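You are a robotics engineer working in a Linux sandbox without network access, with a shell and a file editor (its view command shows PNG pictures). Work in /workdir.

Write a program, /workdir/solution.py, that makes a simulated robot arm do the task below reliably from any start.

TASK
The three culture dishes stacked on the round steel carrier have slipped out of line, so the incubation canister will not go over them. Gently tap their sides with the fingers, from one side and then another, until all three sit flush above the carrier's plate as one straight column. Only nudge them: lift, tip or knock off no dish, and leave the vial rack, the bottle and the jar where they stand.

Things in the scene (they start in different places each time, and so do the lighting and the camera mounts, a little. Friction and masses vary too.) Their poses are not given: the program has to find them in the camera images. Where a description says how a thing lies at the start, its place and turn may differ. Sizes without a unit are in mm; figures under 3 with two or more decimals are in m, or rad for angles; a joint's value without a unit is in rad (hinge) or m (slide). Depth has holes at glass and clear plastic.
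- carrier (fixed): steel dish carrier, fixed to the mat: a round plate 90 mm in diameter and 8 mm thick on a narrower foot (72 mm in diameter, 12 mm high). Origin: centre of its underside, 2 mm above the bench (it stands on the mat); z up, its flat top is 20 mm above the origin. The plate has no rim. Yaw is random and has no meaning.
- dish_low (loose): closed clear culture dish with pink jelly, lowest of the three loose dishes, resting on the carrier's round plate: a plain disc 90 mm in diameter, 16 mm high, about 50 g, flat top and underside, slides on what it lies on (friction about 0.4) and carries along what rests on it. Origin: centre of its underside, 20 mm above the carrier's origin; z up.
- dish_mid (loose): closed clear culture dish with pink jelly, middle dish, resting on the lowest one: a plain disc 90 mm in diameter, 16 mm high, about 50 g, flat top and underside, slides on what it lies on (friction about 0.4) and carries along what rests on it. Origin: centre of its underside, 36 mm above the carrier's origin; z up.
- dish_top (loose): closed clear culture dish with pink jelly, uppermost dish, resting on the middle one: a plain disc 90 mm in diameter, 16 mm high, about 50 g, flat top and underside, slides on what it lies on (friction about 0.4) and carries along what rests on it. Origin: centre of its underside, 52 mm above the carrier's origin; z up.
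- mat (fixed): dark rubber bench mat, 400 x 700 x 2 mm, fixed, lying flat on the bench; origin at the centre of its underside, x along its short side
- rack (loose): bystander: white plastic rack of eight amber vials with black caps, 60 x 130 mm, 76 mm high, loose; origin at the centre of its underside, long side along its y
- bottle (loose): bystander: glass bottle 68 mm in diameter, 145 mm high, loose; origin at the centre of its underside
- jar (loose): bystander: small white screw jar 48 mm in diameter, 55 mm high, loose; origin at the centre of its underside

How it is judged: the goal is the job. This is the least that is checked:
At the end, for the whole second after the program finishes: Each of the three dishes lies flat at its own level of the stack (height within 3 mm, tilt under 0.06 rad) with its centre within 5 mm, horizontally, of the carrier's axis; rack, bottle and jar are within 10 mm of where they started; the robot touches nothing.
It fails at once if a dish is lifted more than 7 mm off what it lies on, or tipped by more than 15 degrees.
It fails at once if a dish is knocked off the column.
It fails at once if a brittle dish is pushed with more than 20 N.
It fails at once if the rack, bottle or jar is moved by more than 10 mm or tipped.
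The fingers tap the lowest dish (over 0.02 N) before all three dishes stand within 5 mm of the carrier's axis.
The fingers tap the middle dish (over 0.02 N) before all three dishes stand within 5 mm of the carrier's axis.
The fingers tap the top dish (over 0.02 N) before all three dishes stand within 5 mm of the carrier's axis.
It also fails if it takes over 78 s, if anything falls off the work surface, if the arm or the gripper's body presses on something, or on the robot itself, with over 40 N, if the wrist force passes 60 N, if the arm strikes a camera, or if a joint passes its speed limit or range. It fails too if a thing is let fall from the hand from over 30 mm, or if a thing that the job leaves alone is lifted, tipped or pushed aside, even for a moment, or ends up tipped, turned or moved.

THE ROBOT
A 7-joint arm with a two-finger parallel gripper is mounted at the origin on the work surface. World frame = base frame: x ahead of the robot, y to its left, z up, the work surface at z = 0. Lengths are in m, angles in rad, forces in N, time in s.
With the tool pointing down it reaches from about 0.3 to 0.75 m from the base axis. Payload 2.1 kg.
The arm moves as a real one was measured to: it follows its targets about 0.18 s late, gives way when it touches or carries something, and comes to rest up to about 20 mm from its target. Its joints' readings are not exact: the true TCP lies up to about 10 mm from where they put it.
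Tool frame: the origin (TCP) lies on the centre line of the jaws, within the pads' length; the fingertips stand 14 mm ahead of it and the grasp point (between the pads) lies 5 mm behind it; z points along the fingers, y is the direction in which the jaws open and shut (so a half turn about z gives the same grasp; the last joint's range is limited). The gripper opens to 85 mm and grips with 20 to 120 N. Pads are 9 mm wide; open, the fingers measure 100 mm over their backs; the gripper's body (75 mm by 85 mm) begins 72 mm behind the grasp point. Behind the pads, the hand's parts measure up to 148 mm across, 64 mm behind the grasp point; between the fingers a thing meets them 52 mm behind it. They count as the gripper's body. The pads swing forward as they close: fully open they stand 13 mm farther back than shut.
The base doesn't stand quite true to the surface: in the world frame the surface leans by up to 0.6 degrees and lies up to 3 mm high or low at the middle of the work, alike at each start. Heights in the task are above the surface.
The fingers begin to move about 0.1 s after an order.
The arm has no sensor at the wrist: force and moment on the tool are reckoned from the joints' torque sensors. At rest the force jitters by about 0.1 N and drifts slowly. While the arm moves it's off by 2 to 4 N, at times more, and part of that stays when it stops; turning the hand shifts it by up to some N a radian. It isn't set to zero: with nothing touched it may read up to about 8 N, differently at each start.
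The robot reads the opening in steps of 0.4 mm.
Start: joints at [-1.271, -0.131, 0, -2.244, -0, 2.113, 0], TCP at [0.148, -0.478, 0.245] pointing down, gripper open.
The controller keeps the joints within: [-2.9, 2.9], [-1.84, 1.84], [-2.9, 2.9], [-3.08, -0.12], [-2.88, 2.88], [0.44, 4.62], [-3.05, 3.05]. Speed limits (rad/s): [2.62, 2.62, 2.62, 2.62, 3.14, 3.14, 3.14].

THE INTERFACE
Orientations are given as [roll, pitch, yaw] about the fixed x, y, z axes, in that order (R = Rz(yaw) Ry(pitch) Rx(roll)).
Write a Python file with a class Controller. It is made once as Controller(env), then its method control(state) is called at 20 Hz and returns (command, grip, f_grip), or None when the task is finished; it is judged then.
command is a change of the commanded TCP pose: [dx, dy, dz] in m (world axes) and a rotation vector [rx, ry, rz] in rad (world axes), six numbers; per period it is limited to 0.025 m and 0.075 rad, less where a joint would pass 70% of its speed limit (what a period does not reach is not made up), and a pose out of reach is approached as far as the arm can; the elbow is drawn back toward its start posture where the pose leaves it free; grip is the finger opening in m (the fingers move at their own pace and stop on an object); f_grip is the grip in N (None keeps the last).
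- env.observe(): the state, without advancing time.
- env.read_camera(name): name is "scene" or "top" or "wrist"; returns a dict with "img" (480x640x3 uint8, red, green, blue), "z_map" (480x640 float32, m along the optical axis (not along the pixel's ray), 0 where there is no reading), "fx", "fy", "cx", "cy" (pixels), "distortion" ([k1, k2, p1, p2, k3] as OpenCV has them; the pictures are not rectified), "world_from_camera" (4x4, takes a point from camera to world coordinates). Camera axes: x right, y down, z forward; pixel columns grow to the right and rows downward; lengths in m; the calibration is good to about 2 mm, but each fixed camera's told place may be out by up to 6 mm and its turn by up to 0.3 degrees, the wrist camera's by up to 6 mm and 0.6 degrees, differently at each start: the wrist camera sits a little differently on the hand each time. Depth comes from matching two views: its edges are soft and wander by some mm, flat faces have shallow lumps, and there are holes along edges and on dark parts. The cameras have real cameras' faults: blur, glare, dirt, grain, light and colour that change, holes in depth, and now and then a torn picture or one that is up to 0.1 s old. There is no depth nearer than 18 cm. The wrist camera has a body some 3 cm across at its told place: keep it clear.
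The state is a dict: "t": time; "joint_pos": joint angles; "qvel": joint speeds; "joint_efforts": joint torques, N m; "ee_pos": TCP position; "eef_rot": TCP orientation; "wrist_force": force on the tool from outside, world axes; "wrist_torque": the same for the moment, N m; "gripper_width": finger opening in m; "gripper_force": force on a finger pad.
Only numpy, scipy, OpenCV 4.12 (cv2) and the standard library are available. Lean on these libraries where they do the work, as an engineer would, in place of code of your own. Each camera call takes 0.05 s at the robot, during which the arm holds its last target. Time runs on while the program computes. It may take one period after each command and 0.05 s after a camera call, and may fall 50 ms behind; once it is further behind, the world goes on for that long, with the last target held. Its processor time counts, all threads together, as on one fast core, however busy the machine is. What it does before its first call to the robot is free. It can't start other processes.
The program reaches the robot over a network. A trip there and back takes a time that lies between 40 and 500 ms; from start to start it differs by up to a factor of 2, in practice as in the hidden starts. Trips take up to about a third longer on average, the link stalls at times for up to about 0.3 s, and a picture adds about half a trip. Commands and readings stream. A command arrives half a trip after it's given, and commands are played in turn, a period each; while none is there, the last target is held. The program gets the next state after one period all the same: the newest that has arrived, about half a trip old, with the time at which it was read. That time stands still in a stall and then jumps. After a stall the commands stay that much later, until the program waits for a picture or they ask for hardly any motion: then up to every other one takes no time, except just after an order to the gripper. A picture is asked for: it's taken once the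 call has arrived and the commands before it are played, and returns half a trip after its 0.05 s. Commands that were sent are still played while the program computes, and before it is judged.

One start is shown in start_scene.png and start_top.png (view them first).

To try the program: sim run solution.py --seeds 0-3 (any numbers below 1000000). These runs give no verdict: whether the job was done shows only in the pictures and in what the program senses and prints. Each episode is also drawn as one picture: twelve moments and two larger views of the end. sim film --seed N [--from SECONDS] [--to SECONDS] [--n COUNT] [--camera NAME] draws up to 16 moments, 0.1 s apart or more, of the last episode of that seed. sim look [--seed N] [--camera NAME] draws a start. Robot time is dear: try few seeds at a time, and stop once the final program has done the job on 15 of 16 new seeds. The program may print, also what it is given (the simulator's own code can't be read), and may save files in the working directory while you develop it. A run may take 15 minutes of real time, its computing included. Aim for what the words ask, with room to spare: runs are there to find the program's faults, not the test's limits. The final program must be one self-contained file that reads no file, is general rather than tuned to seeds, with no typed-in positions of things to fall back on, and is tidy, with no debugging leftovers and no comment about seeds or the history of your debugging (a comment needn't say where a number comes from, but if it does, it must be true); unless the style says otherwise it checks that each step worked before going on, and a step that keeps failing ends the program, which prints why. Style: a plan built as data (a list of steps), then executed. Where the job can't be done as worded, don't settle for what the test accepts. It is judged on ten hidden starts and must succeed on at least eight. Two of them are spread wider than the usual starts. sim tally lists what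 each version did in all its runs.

View /workdir/start_scene.png

View /workdir/start_top.png

```bash
cd /workdir; ls -la; sim --help; nproc; python3 -c "import numpy, scipy, cv2; print(numpy.__version__, scipy.__version__, cv2.__version__)"; python3 -c "import matplotlib"
```

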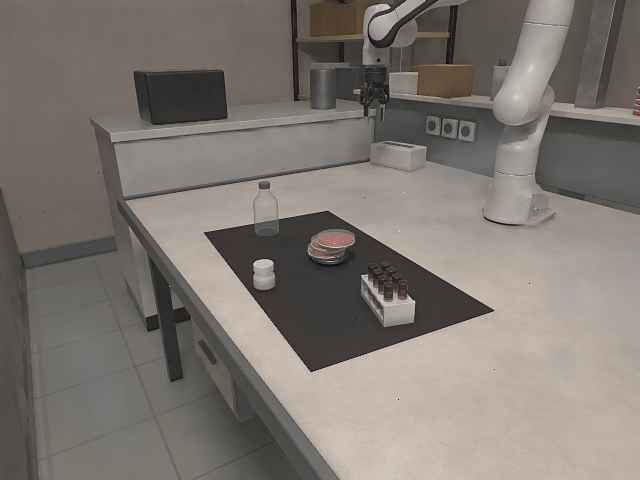

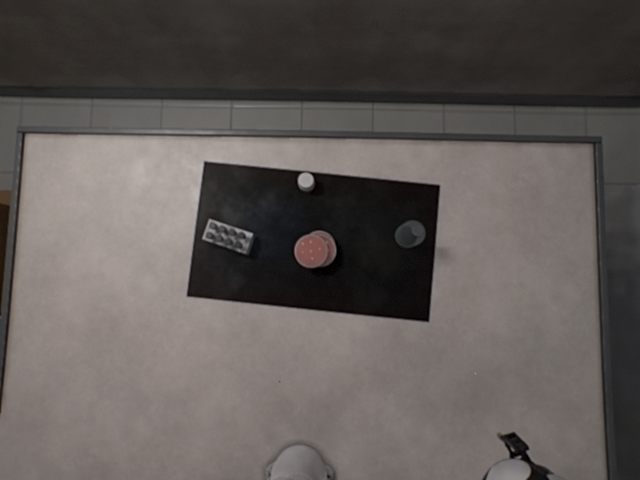

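```text
total 688
drwxr-xr-x  3 agent agent   4096 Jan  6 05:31 .
drwxr-xr-x 23 root  root    4096 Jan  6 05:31 ..
drwxr-xr-x  2 agent agent   4096 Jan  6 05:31 pics
-rw-r--r--  1 agent agent 368325 Jan  1  1970 start_scene.png
-rw-r--r--  1 agent agent 322777 Jan  1  1970 start_top.png
usage: sim [-h] {run,look,film,tally} ...

positional arguments:
  {run,look,film,tally}

options:
  -h, --help            show this help message and exit
4
2.3.5 1.16.1 4.12.0
Traceback (most recent call last):
  File "<string>", line 1, in <module>
    import matplotlib
ModuleNotFoundError: No module named 'matplotlib'
```

```bash
cd /workdir; for c in run look film tally; do sim $c --help; done; ls pics; sim look --seed 1 --camera wrist; sim look --seed 1; sim look --seed 2 --camera top; ls pics; python3 -m pip list 2>/dev/null
```

```text
usage: sim run [-h] [--seeds SEEDS] [--film] program

positional arguments:
  program

options:
  -h, --help     show this help message and exit
  --seeds SEEDS
  --film
usage: sim look [-h] [--seed SEED] [--camera CAMERA]

options:
  -h, --help       show this help message and exit
  --seed SEED
  --camera CAMERA
usage: sim film [-h] [--seed SEED] [--from START] [--to STOP] [--n N]
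                [--camera CAMERA]

options:
  -h, --help       show this help message and exit
  --seed SEED
  --from START
  --to STOP
  --n N
  --camera CAMERA
usage: sim tally [-h] [program]

positional arguments:
  program

options:
  -h, --help  show this help message and exit
picture: /workdir/pics/look_1.png
picture: /workdir/pics/look_2.png
picture: /workdir/pics/look_3.png
look_1.png
look_2.png
look_3.png
```

View /workdir/pics/look_1.png

View /workdir/pics/look_2.png

View /workdir/pics/look_3.png

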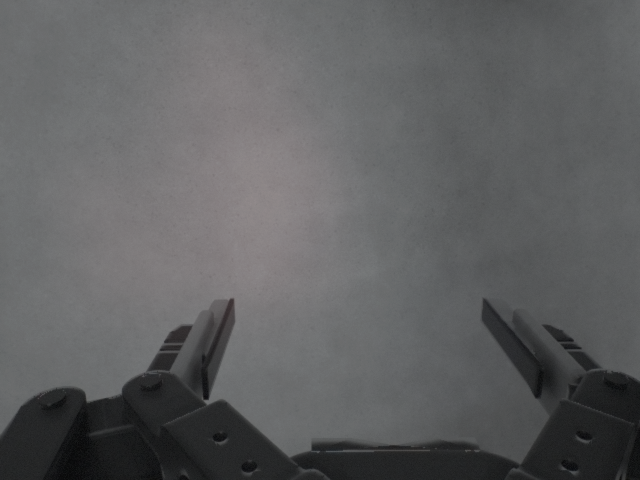

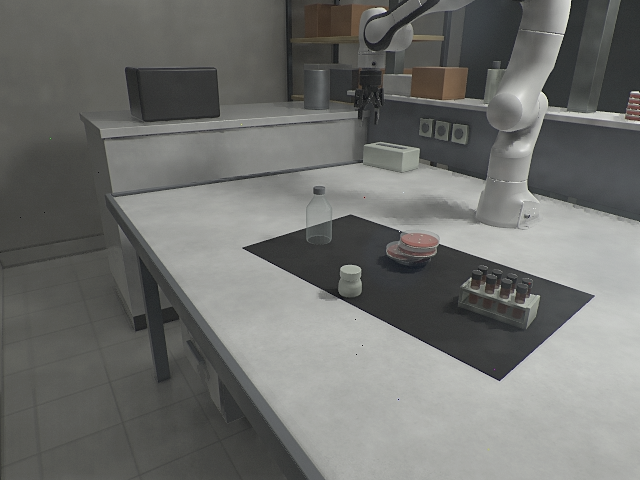

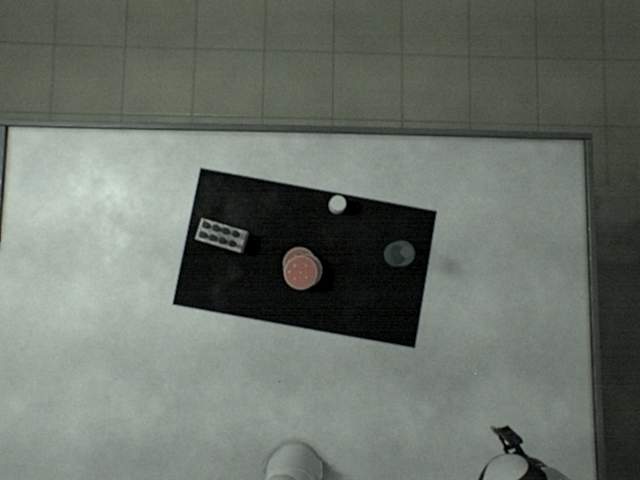

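```bash
mkdir -p /workdir/dev/data; cd /workdir; cat > dev/probe0.py <<'E'
import numpy as np, pickle
class Controller:
    def __init__(s, env): s.env=env
    def control(s, st):
        np.set_printoptions(precision=4,suppress=True)
        print(st)
        d={}
        for n in ('scene','top','wrist'):
            c=s.env.read_camera(n); d[n]=c
            print(n,{k:v for k,v in c.items() if k not in('img','z_map')}, s.env.observe()['t'])
        d['st']=st
        pickle.dump(d,open('/workdir/dev/data/p0.pkl','wb'))
        return None
E
sim run dev/probe0.py --seeds 1; ls dev/data pics
```

```text
seed 1: ran (2.03 s)
  peaks (forces smoothed over 0.04 s; joint_speed as a share of its limit): {'wrist_N': 0.04, 'joint_speed': 0.0}
  printed:
    {'t': 0.0, 'joint_pos': array([-1.271 , -0.13  ,  0.    , -2.2462,  0.    ,  2.1127, -0.    ]), 'qvel': array([-0.0033, -0.0006,  0.0041,  0.0027,  0.0023,  0.0029,  0.002 ]), 'joint_efforts': array([  0.6079, -27.3387,   0.5216,  23.3579,   0.7339,   2.2936,
             0.0351]), 'ee_pos': array([ 0.1474, -0.4767,  0.2436]), 'eef_rot': array([-3.1416,  0.0034, -1.271 ]), 'wrist_force': array([-0.0484, -2.7647, -0.8558]), 'wrist_torque': array([-0.0015, -0.006 , -0.0065]), 'gripper_force': 0.0, 'gripper_width': 0.0855}
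    scene {'fx': 463.58, 'fy': 463.58, 'cx': 319.5, 'cy': 239.5, 'distortion': array([-0.,  0.,  0.,  0.,  0.]), 'world_from_camera': array([[-0.8455,  0.1879, -0.4998,  1.1709],
           [ 0.5337,  0.3231, -0.7815,  0.8228],
           [ 0.0146, -0.9275, -0.3735,  0.4598],
           [ 0.    ,  0.    ,  0.    ,  1.    ]])} 0.1667
    top {'fx': 426.58666666666664, 'fy': 426.58666666666664, 'cx': 319.5, 'cy': 239.5, 'distortion': array([-0.05,  0.06,  0.  ,  0.  ,  0.  ]), 'world_from_camera': array([[-0.0202, -0.9969,  0.076 ,  0.5424],
           [-0.9998,  0.0205,  0.0034, -0.0484],
           [-0.005 , -0.0759, -0.9971,  1.2249],
           [ 0.    ,  0.    ,  0.    ,  1.    ]])} 0.4167
    wrist {'fx': 493.37, 'fy': 493.37, 'cx': 316.42, 'cy': 217.2, 'distortion': array([0., 0., 0., 0., 0.]), 'world_from_camera': array([[ 0.9551,  0.2871,  0.0732,  0.1085],
           [ 0.2963, -0.9243, -0.2405, -0.4131],
           [-0.0014,  0.2513, -0.9679,  0.4018],
           [ 0.    ,  0.    ,  0.    ,  1.    ]])} 0.6583
1 run
dev/data:
p0.pkl

pics:
look_1.png
look_2.png
look_3.png
```

```bash
cd /workdir; cat > dev/probe1.py <<'E'
import numpy as np, pickle, cv2, time
from scipy.spatial.transform import Rotation as Rot
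def ray_plane(c,uv,z):
    K=np.array([[c['fx'],0,c['cx']],[0,c['fy'],c['cy']],[0,0,1]])
    n=cv2.undistortPoints(np.array([[uv]],float),K,np.array(c['distortion'])).ravel()
    T=c['world_from_camera']; d=T[:3,:3]@np.r_[n,1]
    return T[:3,3]+d*(z-T[2,3])/d[2]
def down(yaw,pitch=0): return Rot.from_euler('z',yaw)*Rot.from_euler('y',pitch)*Rot.from_euler('x',np.pi)
class Controller:
    def __init__(s, env): s.env=env; s.g=None; s.grip=0.085; s.log=[]; s.pics=[]
    def control(s, st):
        s.st=st
        if s.g is None:
            s.p=np.array(st['ee_pos']); s.R=Rot.from_euler('xyz',st['eef_rot']); s.g=s.run()
        c=next(s.g,None)
        if c is None:
            pickle.dump((s.pics,s.log),open('/workdir/dev/data/p1_%d.pkl'%(s.c[0]*1e4),'wb')); return None
        s.log.append((st,s.p.copy(),s.R.as_quat()))
        return c,s.grip,20
    def move(s,p,R,v=0.25,w=1.0):
        dp=p-s.p; dr=(R*s.R.inv()).as_rotvec()
        n=int(max(np.linalg.norm(dp)/v,np.linalg.norm(dr)/w,0.3)*1.3/0.05)+1
        u=np.linspace(0,1,n+1); u=(1-np.cos(np.pi*u))/2
        for k in np.diff(u):
            s.p=s.p+dp*k; s.R=Rot.from_rotvec(dr*k)*s.R
            yield np.r_[dp*k,dr*k]
    def wait(s,t):
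        for _ in range(int(t/.05)): yield np.zeros(6)
    def pic(s,n='wrist'):
        c=s.env.read_camera(n); st=s.env.observe(); s.pics.append((n,c,st))
        print(n,round(st['t'],2),np.round((st['ee_pos']-s.p)*1e3,1),np.round((Rot.from_euler('xyz',st['eef_rot'])*s.R.inv()).as_rotvec(),4),np.round(st['wrist_force'],1),np.round(st['joint_pos'],2))
        return c
    def run(s):
        c=s.pic('top'); s.pic('scene')
        im=cv2.GaussianBlur(c['img'],(5,5),0).astype(float)
        m=((im[...,0]-im[...,1])>30).astype(np.uint8)
        n,l,stt,cen=cv2.connectedComponentsWithStats(m)
        k=1+np.argmax(stt[1:,4]); s.c=C=ray_plane(c,cen[k],0.06); print(C,stt[k])
        for yaw,pitch,dx,z,g in [(0,0,0.03,0.2,0.085),(0,0,0.03,0.11,0.06),(0,0,0.07,0.10,0.0),(0,0,-0.06,0.11,0.085),(0,-0.6,-0.02,0.13,0.085),(0,-0.9,0,0.14,0.085),(1.57,-0.6,-0.02,0.13,0.085),(1.57,0,0.03,0.12,0.06),(2.6,0,0.03,0.12,0.06),(0,0,0.03,0.12,0.06),(-1.57,0,0.03,0.12,0.06),(-1.57,-0.6,-0.02,0.13,0.085)]:
            s.grip=g
            yield from s.move(np.array([C[0]+dx*np.cos(yaw),C[1]+dx*np.sin(yaw),z]),down(yaw,pitch))
            yield from s.wait(0.8)
            s.pic()
            if g<0.07: s.pic('scene')
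E
sim run dev/probe1.py --seeds 1; ls dev/data pics
```

```text
seed 1: ran (32.86 s, 0.08 s of it while the program computed)
  peaks (forces smoothed over 0.04 s; joint_speed as a share of its limit): {'wrist_N': 3.45, 'joint_speed': 0.67}
  printed:
    top 0.17 [-0.  0.  0.] [0. 0. 0.] [-0.1 -2.6 -0.9] [-1.27 -0.13 -0.   -2.25 -0.    2.11 -0.  ]
    scene 0.42 [-0. -0.  0.] [-0. -0. -0.] [ 0.1 -2.6 -1. ] [-1.27 -0.13 -0.   -2.25 -0.    2.11 -0.  ]
    [0.42913727 0.11380555 0.06      ] [251 303  24  25 455]
    wrist 4.98 [-7.6 -0.  -2.1] [0.0098 0.0045 0.0129] [ 0.6  2.2 -1.7] [-0.1  -0.18  0.33 -2.42  0.09  2.24  0.16]
    wrist 6.53 [-4.2  1.8 -7.9] [0.0137 0.0163 0.012 ] [ 0.6  2.  -0.6] [ 0.02  0.02  0.22 -2.48  0.02  2.49  0.21]
    scene 6.8 [-4.2  1.7 -7.9] [0.0136 0.0162 0.0119] [ 0.7  2.1 -0.7] [ 0.03  0.02  0.21 -2.48  0.02  2.49  0.21]
    wrist 8.24 [-5.8  0.6 -3.1] [0.011  0.0018 0.0102] [1.3 1.9 0.1] [ 0.09  0.12  0.14 -2.37 -0.01  2.49  0.22]
    scene 8.47 [-5.8  0.5 -3.1] [0.0105 0.0017 0.0103] [1.4 1.8 0.1] [ 0.09  0.12  0.13 -2.37 -0.01  2.49  0.22]
    wrist 10.23 [ 0.9 -1.8 -2.3] [-0.0082  0.0118  0.02  ] [ 1.8  2.3 -0.4] [ 0.19 -0.22  0.11 -2.74  0.03  2.51  0.25]
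    wrist 12.1 [-2.   3.6 -5.5] [0.0092 0.0402 0.0118] [0.2 1.6 0.3] [-0.4  -0.35  0.73 -3.05 -0.31  3.33  0.66]
    wrist 13.57 [-2.2  4.   5.9] [-0.0004  0.1018  0.0032] [-1.2  2.4  1.4] [-0.99 -0.7   1.32 -3.07 -0.54  3.75  1.11]
    wrist 16.72 [-4.9  8.7  6.2] [-0.0796 -0.0011 -0.0652] [-4.8  2.3  0.8] [-2.32 -0.68  1.98 -2.2  -1.92  4.41  0.54]
    wrist 18.62 [-6.6  4.2  4.3] [-0.0755 -0.024  -0.0327] [-3.3  4.3 -0.8] [-1.75 -1.01  1.67 -2.02 -2.12  4.34  1.1 ]
    scene 18.87 [-7.   3.5  3.9] [-0.0784 -0.0226 -0.0331] [-3.   4.  -0.7] [-1.75 -1.01  1.67 -2.02 -2.12  4.34  1.1 ]
    wrist 21.31 [-1.7  3.7  6. ] [-0.022  -0.0812 -0.0393] [-5.3  0.5 -1.4] [-1.67 -0.84  1.63 -2.2  -2.14  4.19  0.01]
    scene 21.52 [-1.7  3.6  5.9] [-0.0223 -0.0819 -0.0394] [-5.3  0.6 -1.3] [-1.67 -0.85  1.63 -2.2  -2.14  4.19  0.  ]
    wrist 25.99 [-6.5 -1.9  3.1] [-0.0394  0.0809 -0.0141] [ 2.   2.8 -0.6] [-1.98 -1.19  1.66 -1.85 -2.    4.57  2.53]
    scene 26.23 [-6.5 -1.9  3.1] [-0.0394  0.0809 -0.0141] [ 2.1  2.7 -0.7] [-1.98 -1.19  1.66 -1.85 -2.    4.57  2.53]
    wrist 29.32 [ -99.  -109.3  -40.8] [ 0.1186 -0.0854  0.1029] [ 0.  -2.8 -2. ] [-2.07 -1.28  1.54 -2.63 -1.66  4.6   3.05]
    scene 29.56 [ -99.  -109.3  -40.8] [ 0.1186 -0.0854  0.103 ] [ 0.2 -2.7 -1.8] [-2.07 -1.28  1.54 -2.63 -1.66  4.6   3.05]
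    wrist 31.42 [-157.4 -210.3  -41.2] [ 0.2025 -0.0144  0.2443] [ 0.1  0.1 -0. ] [-1.67 -1.82  1.4  -2.9  -1.6   4.59  3.06]
seed 1 drawn, picture: /workdir/pics/film_2_1.png
1 run
dev/data:
p0.pkl
p1_4291.pkl

pics:
film_2_1.png
look_1.png
look_2.png
look_3.png
```

```bash
cd /workdir; cat > dev/show.py <<'E'
import pickle,sys,cv2,numpy as np
pics,log=pickle.load(open(sys.argv[1],'rb'))[:2]
idx=[int(a) for a in sys.argv[3].split(',')]
W=[p for p in pics if p[0]==sys.argv[2]]
ims=[W[i][1]['img'][...,::-1] for i in idx]
if len(sys.argv)>4:
    ims=[x for i in idx for x in (W[i][1]['img'][...,::-1], cv2.applyColorMap(np.clip((W[i][1]['z_map']-0.15)/0.25*255,0,255).astype(np.uint8),cv2.COLORMAP_TURBO))]
if len(ims)%2: ims.append(ims[0]*0)
cv2.imwrite('dev/v.png',np.vstack([np.hstack(ims[i:i+2]) for i in range(0,len(ims),2)]))
E
python3 dev/show.py dev/data/p1_4291.pkl wrist 0,1,2,3,4,5; cp dev/v.png dev/v1.png;python3 dev/show.py dev/data/p1_4291.pkl wrist 0,1,5 d
```

View /workdir/dev/v1.png

View /workdir/dev/v.png

View /workdir/pics/film_2_1.png

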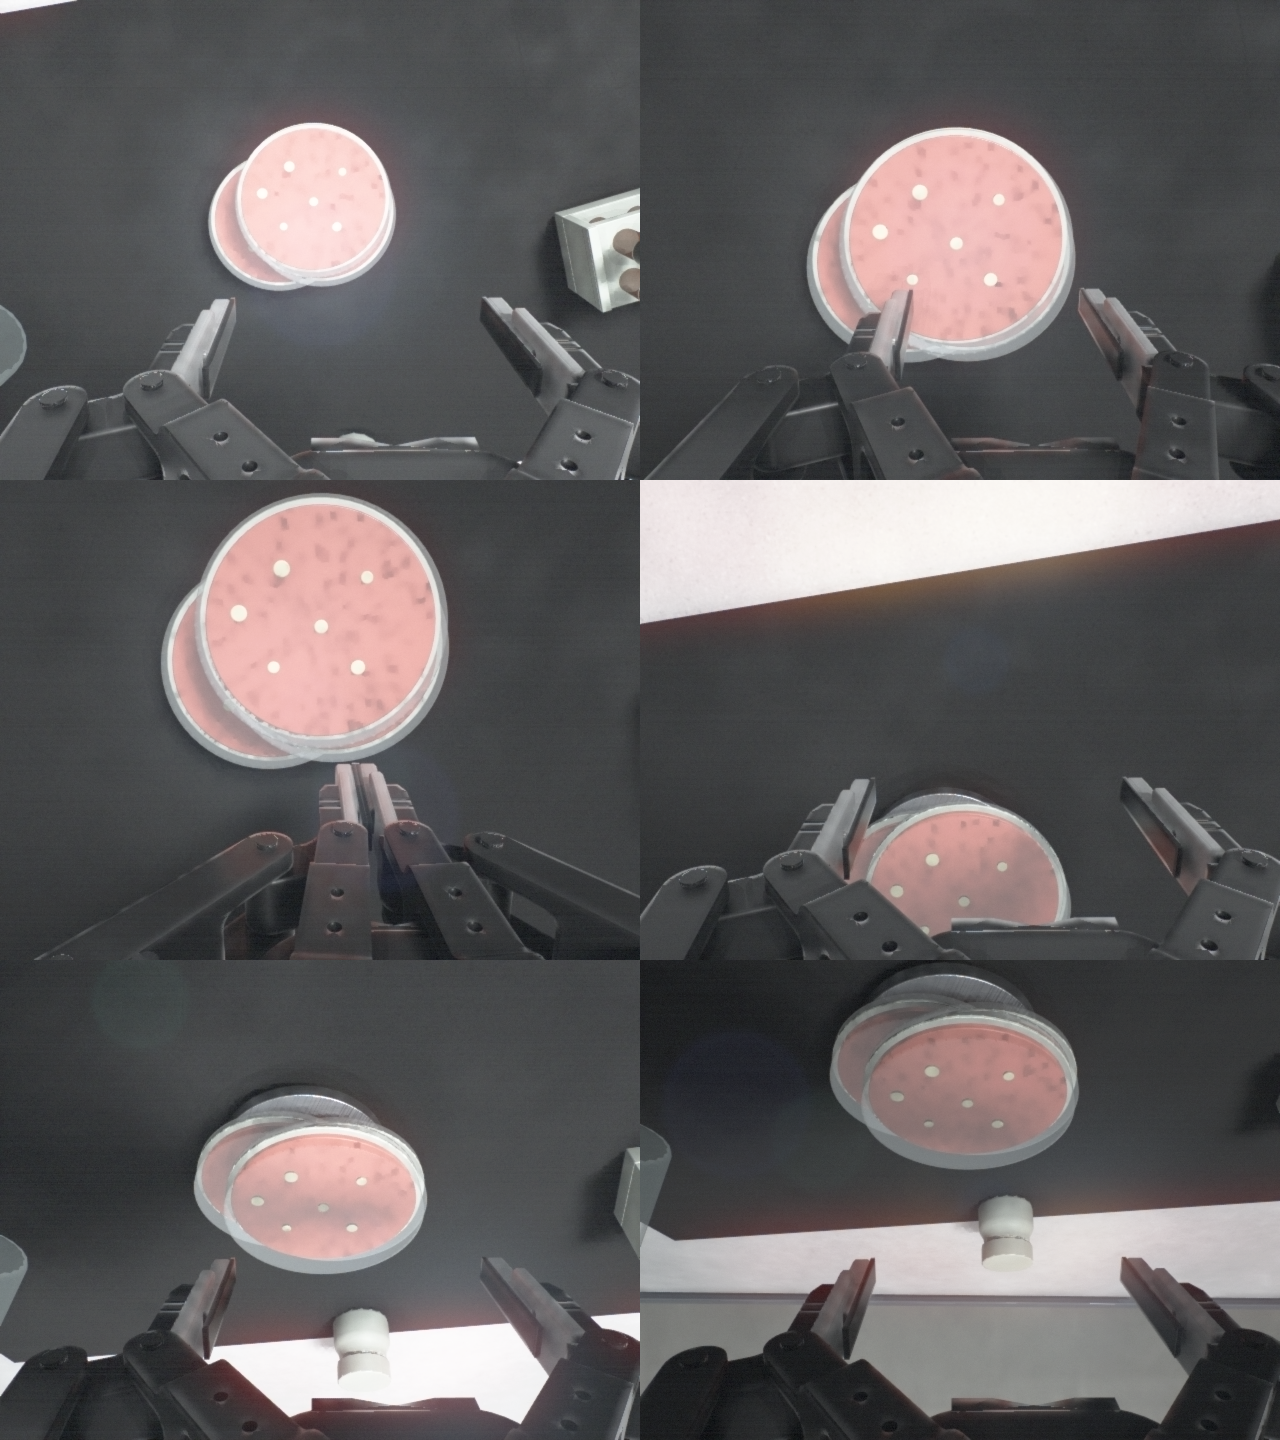

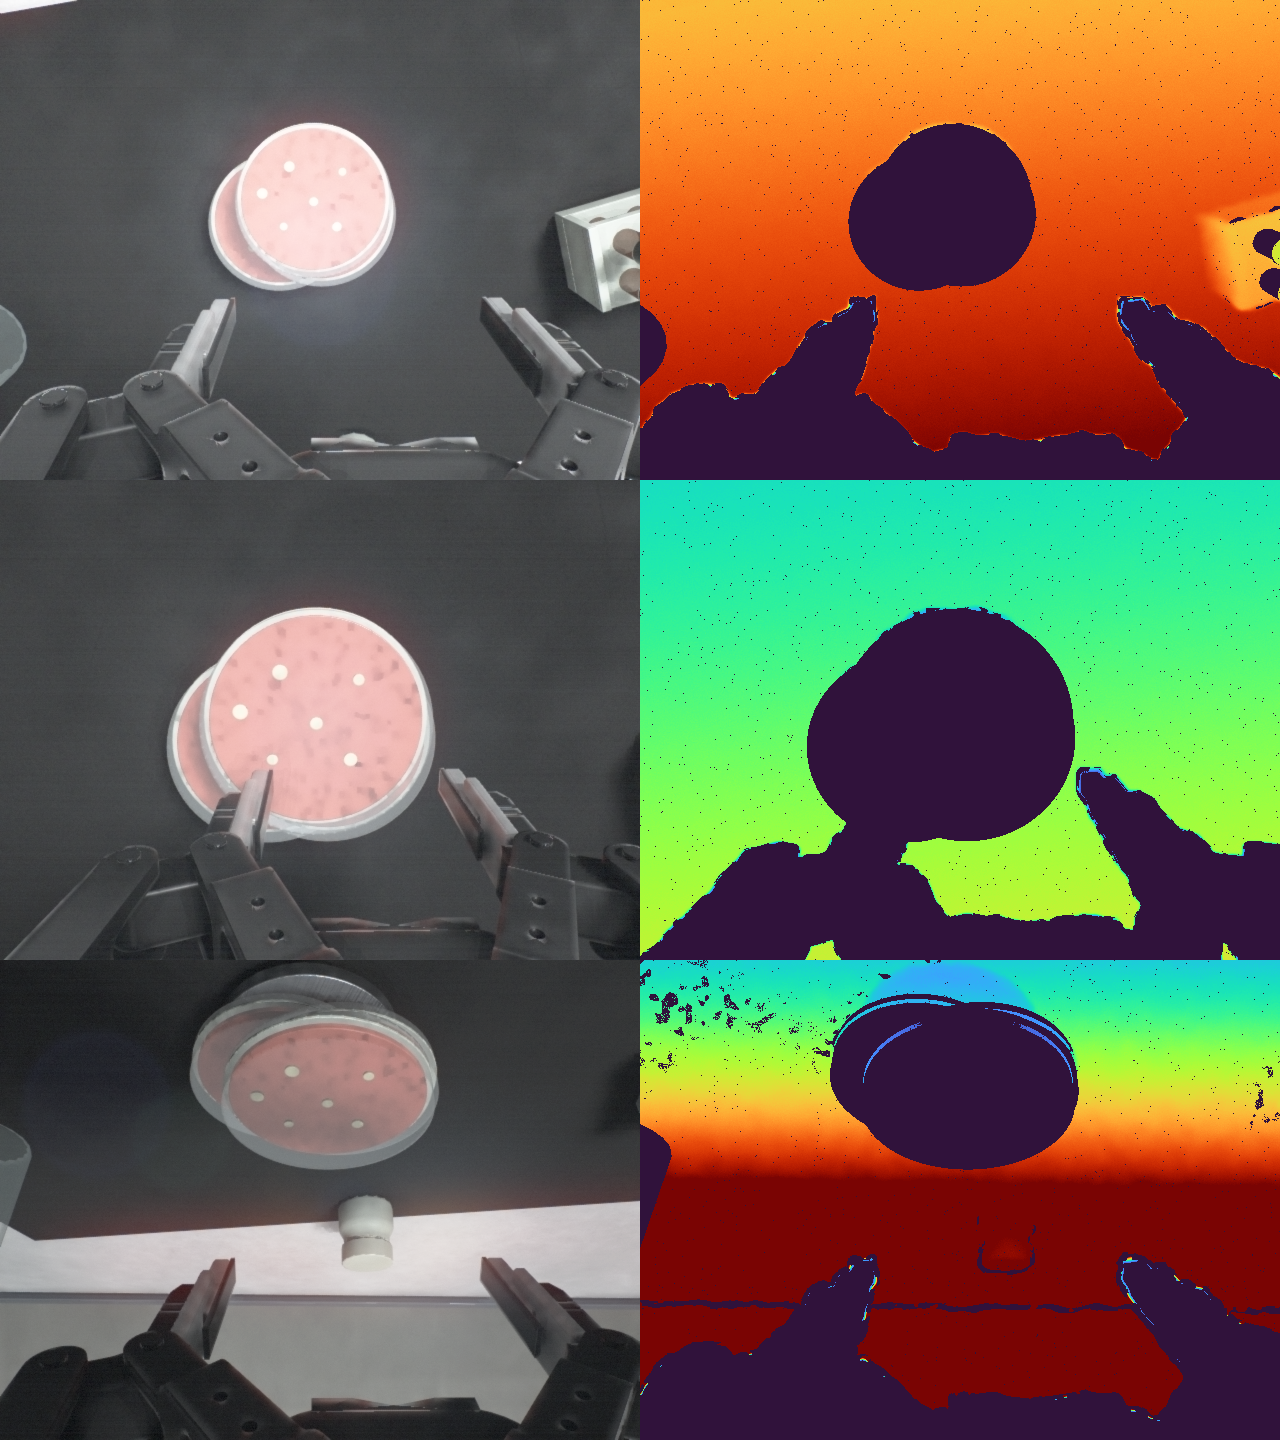

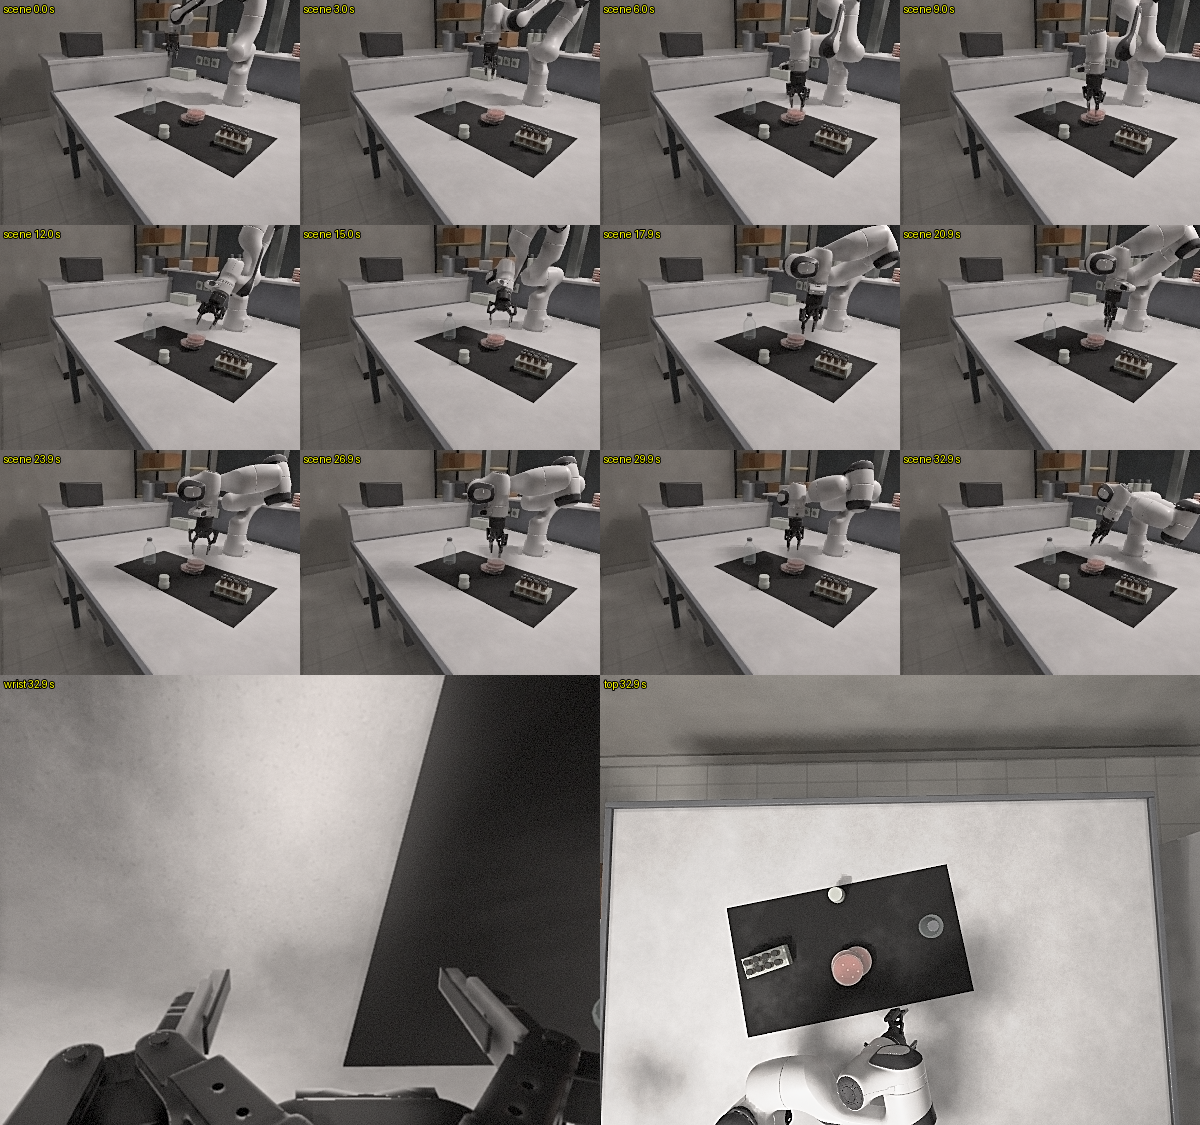

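```bash
cd /workdir; cat > dev/z.py <<'E'
import pickle,sys,cv2,numpy as np
from scipy.spatial.transform import Rotation as Rot
np.set_printoptions(precision=4,suppress=True,linewidth=150)
pics,log=pickle.load(open('dev/data/p1_4291.pkl','rb'))
W=[p for p in pics if p[0]=='wrist']
for n,c,st in W[:6]:
    T=np.eye(4);T[:3,:3]=Rot.from_euler('xyz',st['eef_rot']).as_matrix();T[:3,3]=st['ee_pos']
    X=np.linalg.inv(T)@c['world_from_camera']; print(X[:3,3],Rot.from_matrix(X[:3,:3]).as_rotvec(),st['gripper_width'])
def crop(i,x,y,w,h,s): return cv2.resize(cv2.convertScaleAbs(W[i][1]['img'][y:y+h,x:x+w,::-1],alpha=1.3),None,fx=s,fy=s,interpolation=cv2.INTER_CUBIC)
cv2.imwrite('dev/v.png',np.vstack([np.hstack([crop(0,100,280,160,160,4),crop(0,470,280,160,160,4)]),np.hstack([crop(2,280,270,160,160,4),crop(1,430,280,160,160,4)])]))
S=[p for p in pics if p[0]=='scene']
cv2.imwrite('dev/v1.png',np.hstack([cv2.resize(S[i][1]['img'][130:290,350:470,::-1],None,fx=4,fy=4,interpolation=cv2.INTER_CUBIC) for i in (1,2,4)]))
for st,p,q in log[60:200:2]: print(round(st['t'],2),p*1e3,(st['ee_pos']-p)*1e3,st['wrist_force'].round(1))
E
python3 dev/z.py
```

View /workdir/dev/v.png

View /workdir/dev/v1.png

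```text
[-0.0728  0.0184 -0.1579] [-0.2035  0.2012 -1.5625] 0.085125
[-0.0728  0.0183 -0.1579] [-0.203   0.2013 -1.5626] 0.06
[-0.0728  0.0183 -0.158 ] [-0.2027  0.2016 -1.5625] 0.0
[-0.0728  0.0185 -0.1579] [-0.2037  0.2008 -1.5629] 0.085125
[-0.0728  0.0184 -0.1579] [-0.2032  0.2012 -1.5625] 0.085125
[-0.0728  0.0184 -0.1579] [-0.2032  0.2012 -1.5625] 0.085125
3.42 [446.5924  90.0459 201.7556] [-40.0265 -57.4746   4.176 ] [ 1.3  2.3 -0.7]
3.52 [451.5075  99.3549 201.0677] [-36.5067 -50.742    3.4577] [ 2.   2.7 -1.2]
3.63 [455.2288 106.403  200.547 ] [-30.6661 -40.1588   2.2834] [ 2.4  1.9 -1.8]
3.73 [457.7264 111.1334 200.1974] [-26.0235 -31.909    1.3436] [ 1.9  2.4 -2.1]
3.83 [458.9803 113.5083 200.022 ] [-21.1777 -23.2205   0.3536] [ 1.2  3.  -2.5]
3.93 [459.1373 113.8056 200.    ] [-16.3764 -14.1921  -0.6984] [ 1.6  2.7 -0.8]
4.03 [459.1373 113.8056 200.    ] [-12.6658  -6.7369  -1.6101] [ 0.8  2.8 -1.1]
4.12 [459.1373 113.8056 200.    ] [-10.3185  -2.0991  -2.1823] [ 1.2  2.7 -1.8]
4.23 [459.1373 113.8056 200.    ] [-8.6333  0.3774 -2.568 ] [ 1.2  2.4 -1.6]
4.33 [459.1373 113.8056 200.    ] [-7.8784  0.536  -2.6876] [ 0.9  2.6 -1.6]
4.42 [459.1373 113.8056 200.    ] [-7.608   0.0561 -2.6422] [ 0.7  2.3 -1.7]
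4.53 [459.1373 113.8056 200.    ] [-7.4921 -0.3221 -2.4288] [ 0.6  2.4 -2. ]
4.63 [459.1373 113.8056 200.    ] [-7.4624 -0.3335 -2.2136] [ 0.7  2.5 -1.9]
4.73 [459.1373 113.8056 197.7975] [-7.5091 -0.2014  0.1103] [ 0.6  2.4 -1.9]
5.09 [459.1373 113.8056 181.4503] [-7.6859 -0.0347 16.3545] [ 0.7  2.4 -1.6]
5.19 [459.1373 113.8056 155.    ] [-7.6942 -0.087  42.7224] [ 0.7  2.5 -1.4]
5.29 [459.1373 113.8056 128.5497] [-7.1939 -0.0782 68.593 ] [ 0.5  2.4 -1.1]
5.37 [459.1373 113.8056 112.2025] [-5.516   0.2877 82.3348] [0.7 2.6 0.2]
5.48 [459.1373 113.8056 110.    ] [-2.1827  0.741  71.2936] [1.1 2.3 1.2]
5.58 [459.1373 113.8056 110.    ] [-0.7758  0.5606 50.9836] [1.6 2.  0.7]
5.69 [459.1373 113.8056 110.    ] [-1.7872  0.4343 20.3366] [ 1.   2.2 -1.3]
5.78 [459.1373 113.8056 110.    ] [-3.4426  0.8243  2.078 ] [ 1.4  1.3 -2. ]
5.88 [459.1373 113.8056 110.    ] [-4.2825  1.1059 -7.1971] [ 1.3  1.8 -1.8]
5.99 [459.1373 113.8056 110.    ] [-4.2937  1.0999 -8.2061] [ 0.7  1.9 -0.2]
6.09 [459.1373 113.8056 110.    ] [-4.1826  1.5204 -7.8831] [ 1.   2.  -0.4]
6.19 [459.1373 113.8056 110.    ] [-4.2578  1.8979 -7.8272] [ 0.8  1.9 -0.6]
6.29 [460.6597 113.8056 109.6194] [-5.8045  2.0103 -7.4579] [ 0.6  2.1 -0.6]
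6.91 [471.4836 113.8056 106.9134] [-16.5555   1.6588  -4.8237] [ 0.7  2.1 -0.5]
6.98 [486.7909 113.8056 103.0866] [-31.8451   1.6486  -0.9813] [ 0.8  2.1 -0.6]
7.09 [497.6149 113.8056 100.3806] [-42.2206   1.4908   1.9666] [ 0.5  2.1 -1. ]
7.2 [499.1373 113.8056 100.    ] [-39.9123   0.6005   4.3246] [-0.6  1.8 -1. ]
7.29 [499.1373 113.8056 100.    ] [-31.6126  -0.0932   6.2984] [-0.4  1.6 -0.4]
7.4 [499.1373 113.8056 100.    ] [-19.0546  -0.4039   6.0094] [1.1 1.6 0.1]
7.5 [499.1373 113.8056 100.    ] [-10.8912  -0.5205   2.8475] [ 0.6  2.2 -0.2]
7.59 [499.1373 113.8056 100.    ] [-7.552  -0.415  -0.5516] [ 0.9  2.  -0.5]
7.69 [499.1373 113.8056 100.    ] [-6.5055 -0.0133 -2.8685] [ 1.1  2.  -0.7]
7.79 [499.1373 113.8056 100.    ] [-6.3544  0.4374 -3.3539] [1.1 1.8 0. ]
7.89 [499.1373 113.8056 100.    ] [-6.1404  0.8402 -3.1789] [ 1.3  1.8 -0.1]
7.99 [497.5076 113.8056 100.1254] [-4.3072  0.9638 -3.1733] [1.4 1.8 0.1]
8.59 [484.9563 113.8056 101.0908] [ 8.4361  0.4559 -4.1856] [1.3 1.8 0.1]
8.69 [462.3397 113.8056 102.8306] [31.0594  0.4221 -5.9221] [1.2 1.8 0.1]
8.79 [434.1373 113.8056 105.    ] [59.2303  0.5135 -8.1074] [1.3 1.9 0.1]
8.88 [405.9348 113.8056 107.1694] [ 86.8974   1.0666 -10.5217] [1.9 1.7 0.7]
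8.99 [383.3182 113.8056 108.9092] [100.3573   1.7032 -14.698 ] [ 3.3  2.4 -0.9]
9.07 [370.767  113.8056 109.8746] [ 98.0487   1.7634 -17.1322] [ 3.6  1.3 -1.4]
9.19 [369.1373 113.8056 110.    ] [ 70.667    2.7703 -16.3362] [ 2.7  2.  -0.2]
9.26 [369.1373 113.8056 110.    ] [ 52.4457   3.3779 -14.2187] [ 1.6  2.9 -0.8]
9.39 [369.1373 113.8056 110.    ] [21.0479  2.9509 -8.5013] [ 0.3  2.6 -1.4]
9.49 [369.1373 113.8056 110.    ] [ 7.3698  1.0754 -4.7648] [ 1.1  2.  -1.2]
9.58 [369.1373 113.8056 110.    ] [ 2.1622 -0.7692 -2.7169] [ 1.2  2.6 -0.4]
9.69 [369.1373 113.8056 110.    ] [ 0.7622 -1.7571 -2.3132] [ 2.1  2.7 -0.3]
9.79 [369.1373 113.8056 110.    ] [ 0.8315 -2.1987 -2.4857] [ 1.9  2.6 -0.3]
9.88 [369.1373 113.8056 110.    ] [ 0.9573 -2.3781 -2.451 ] [ 1.8  2.6 -0.3]
9.99 [369.5216 113.8056 110.1921] [ 0.5933 -2.3051 -2.6007] [ 1.5  2.5 -0.6]
10.34 [372.5079 113.8056 111.6853] [-2.5109 -1.7323 -4.0083] [ 1.9  2.4 -0.5]
10.44 [378.0259 113.8056 114.4443] [-8.03   -1.7197 -6.7599] [ 2.   2.3 -0.3]
10.53 [385.2355 113.8056 118.0491] [-14.5095  -1.453  -10.3245] [ 1.7  2.4 -0.5]
10.63 [393.0391 113.8056 121.9509] [-18.0713   0.151  -14.4577] [ 1.9  2.2 -0.9]
10.74 [400.2487 113.8056 125.5557] [-16.4411   1.4351 -18.0283] [ 2.5  1.2 -0.5]
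10.84 [405.7667 113.8056 128.3147] [-12.7556   3.3303 -18.9413] [ 2.2  2.4 -0.2]
10.94 [408.753  113.8056 129.8079] [ -7.4177   5.5764 -16.1239] [ 1.1  2.4 -0.4]
11.04 [409.1373 113.8056 130.    ] [ -3.8779   7.3238 -11.7357] [ 0.1  2.7 -0.6]
11.14 [409.1373 113.8056 130.    ] [-1.1498  8.0445 -7.0976] [-0.5  2.1 -0.9]
11.23 [409.1373 113.8056 130.    ] [ 0.4378  7.4071 -4.2024] [-1.1  1.4  0.1]
11.31 [409.1373 113.8056 130.    ] [-0.1647  5.8411 -4.1473] [-0.9  1.3 -0.3]
11.44 [409.1373 113.8056 130.    ] [-1.9934  3.7356 -5.4798] [-0.2  1.4  0.2]
11.54 [409.1373 113.8056 130.    ] [-2.0518  3.7172 -5.463 ] [0.2 1.8 0.6]
11.64 [409.1373 113.8056 130.    ] [-2.0397  3.812  -5.3908] [0.3 1.7 0.5]
11.72 [409.1373 113.8056 130.    ] [-2.0523  3.7645 -5.4361] [0.2 1.6 0.4]
11.84 [409.8985 113.8056 130.3806] [-2.7859  3.6375 -5.8314] [0.1 1.4 0.5]
```

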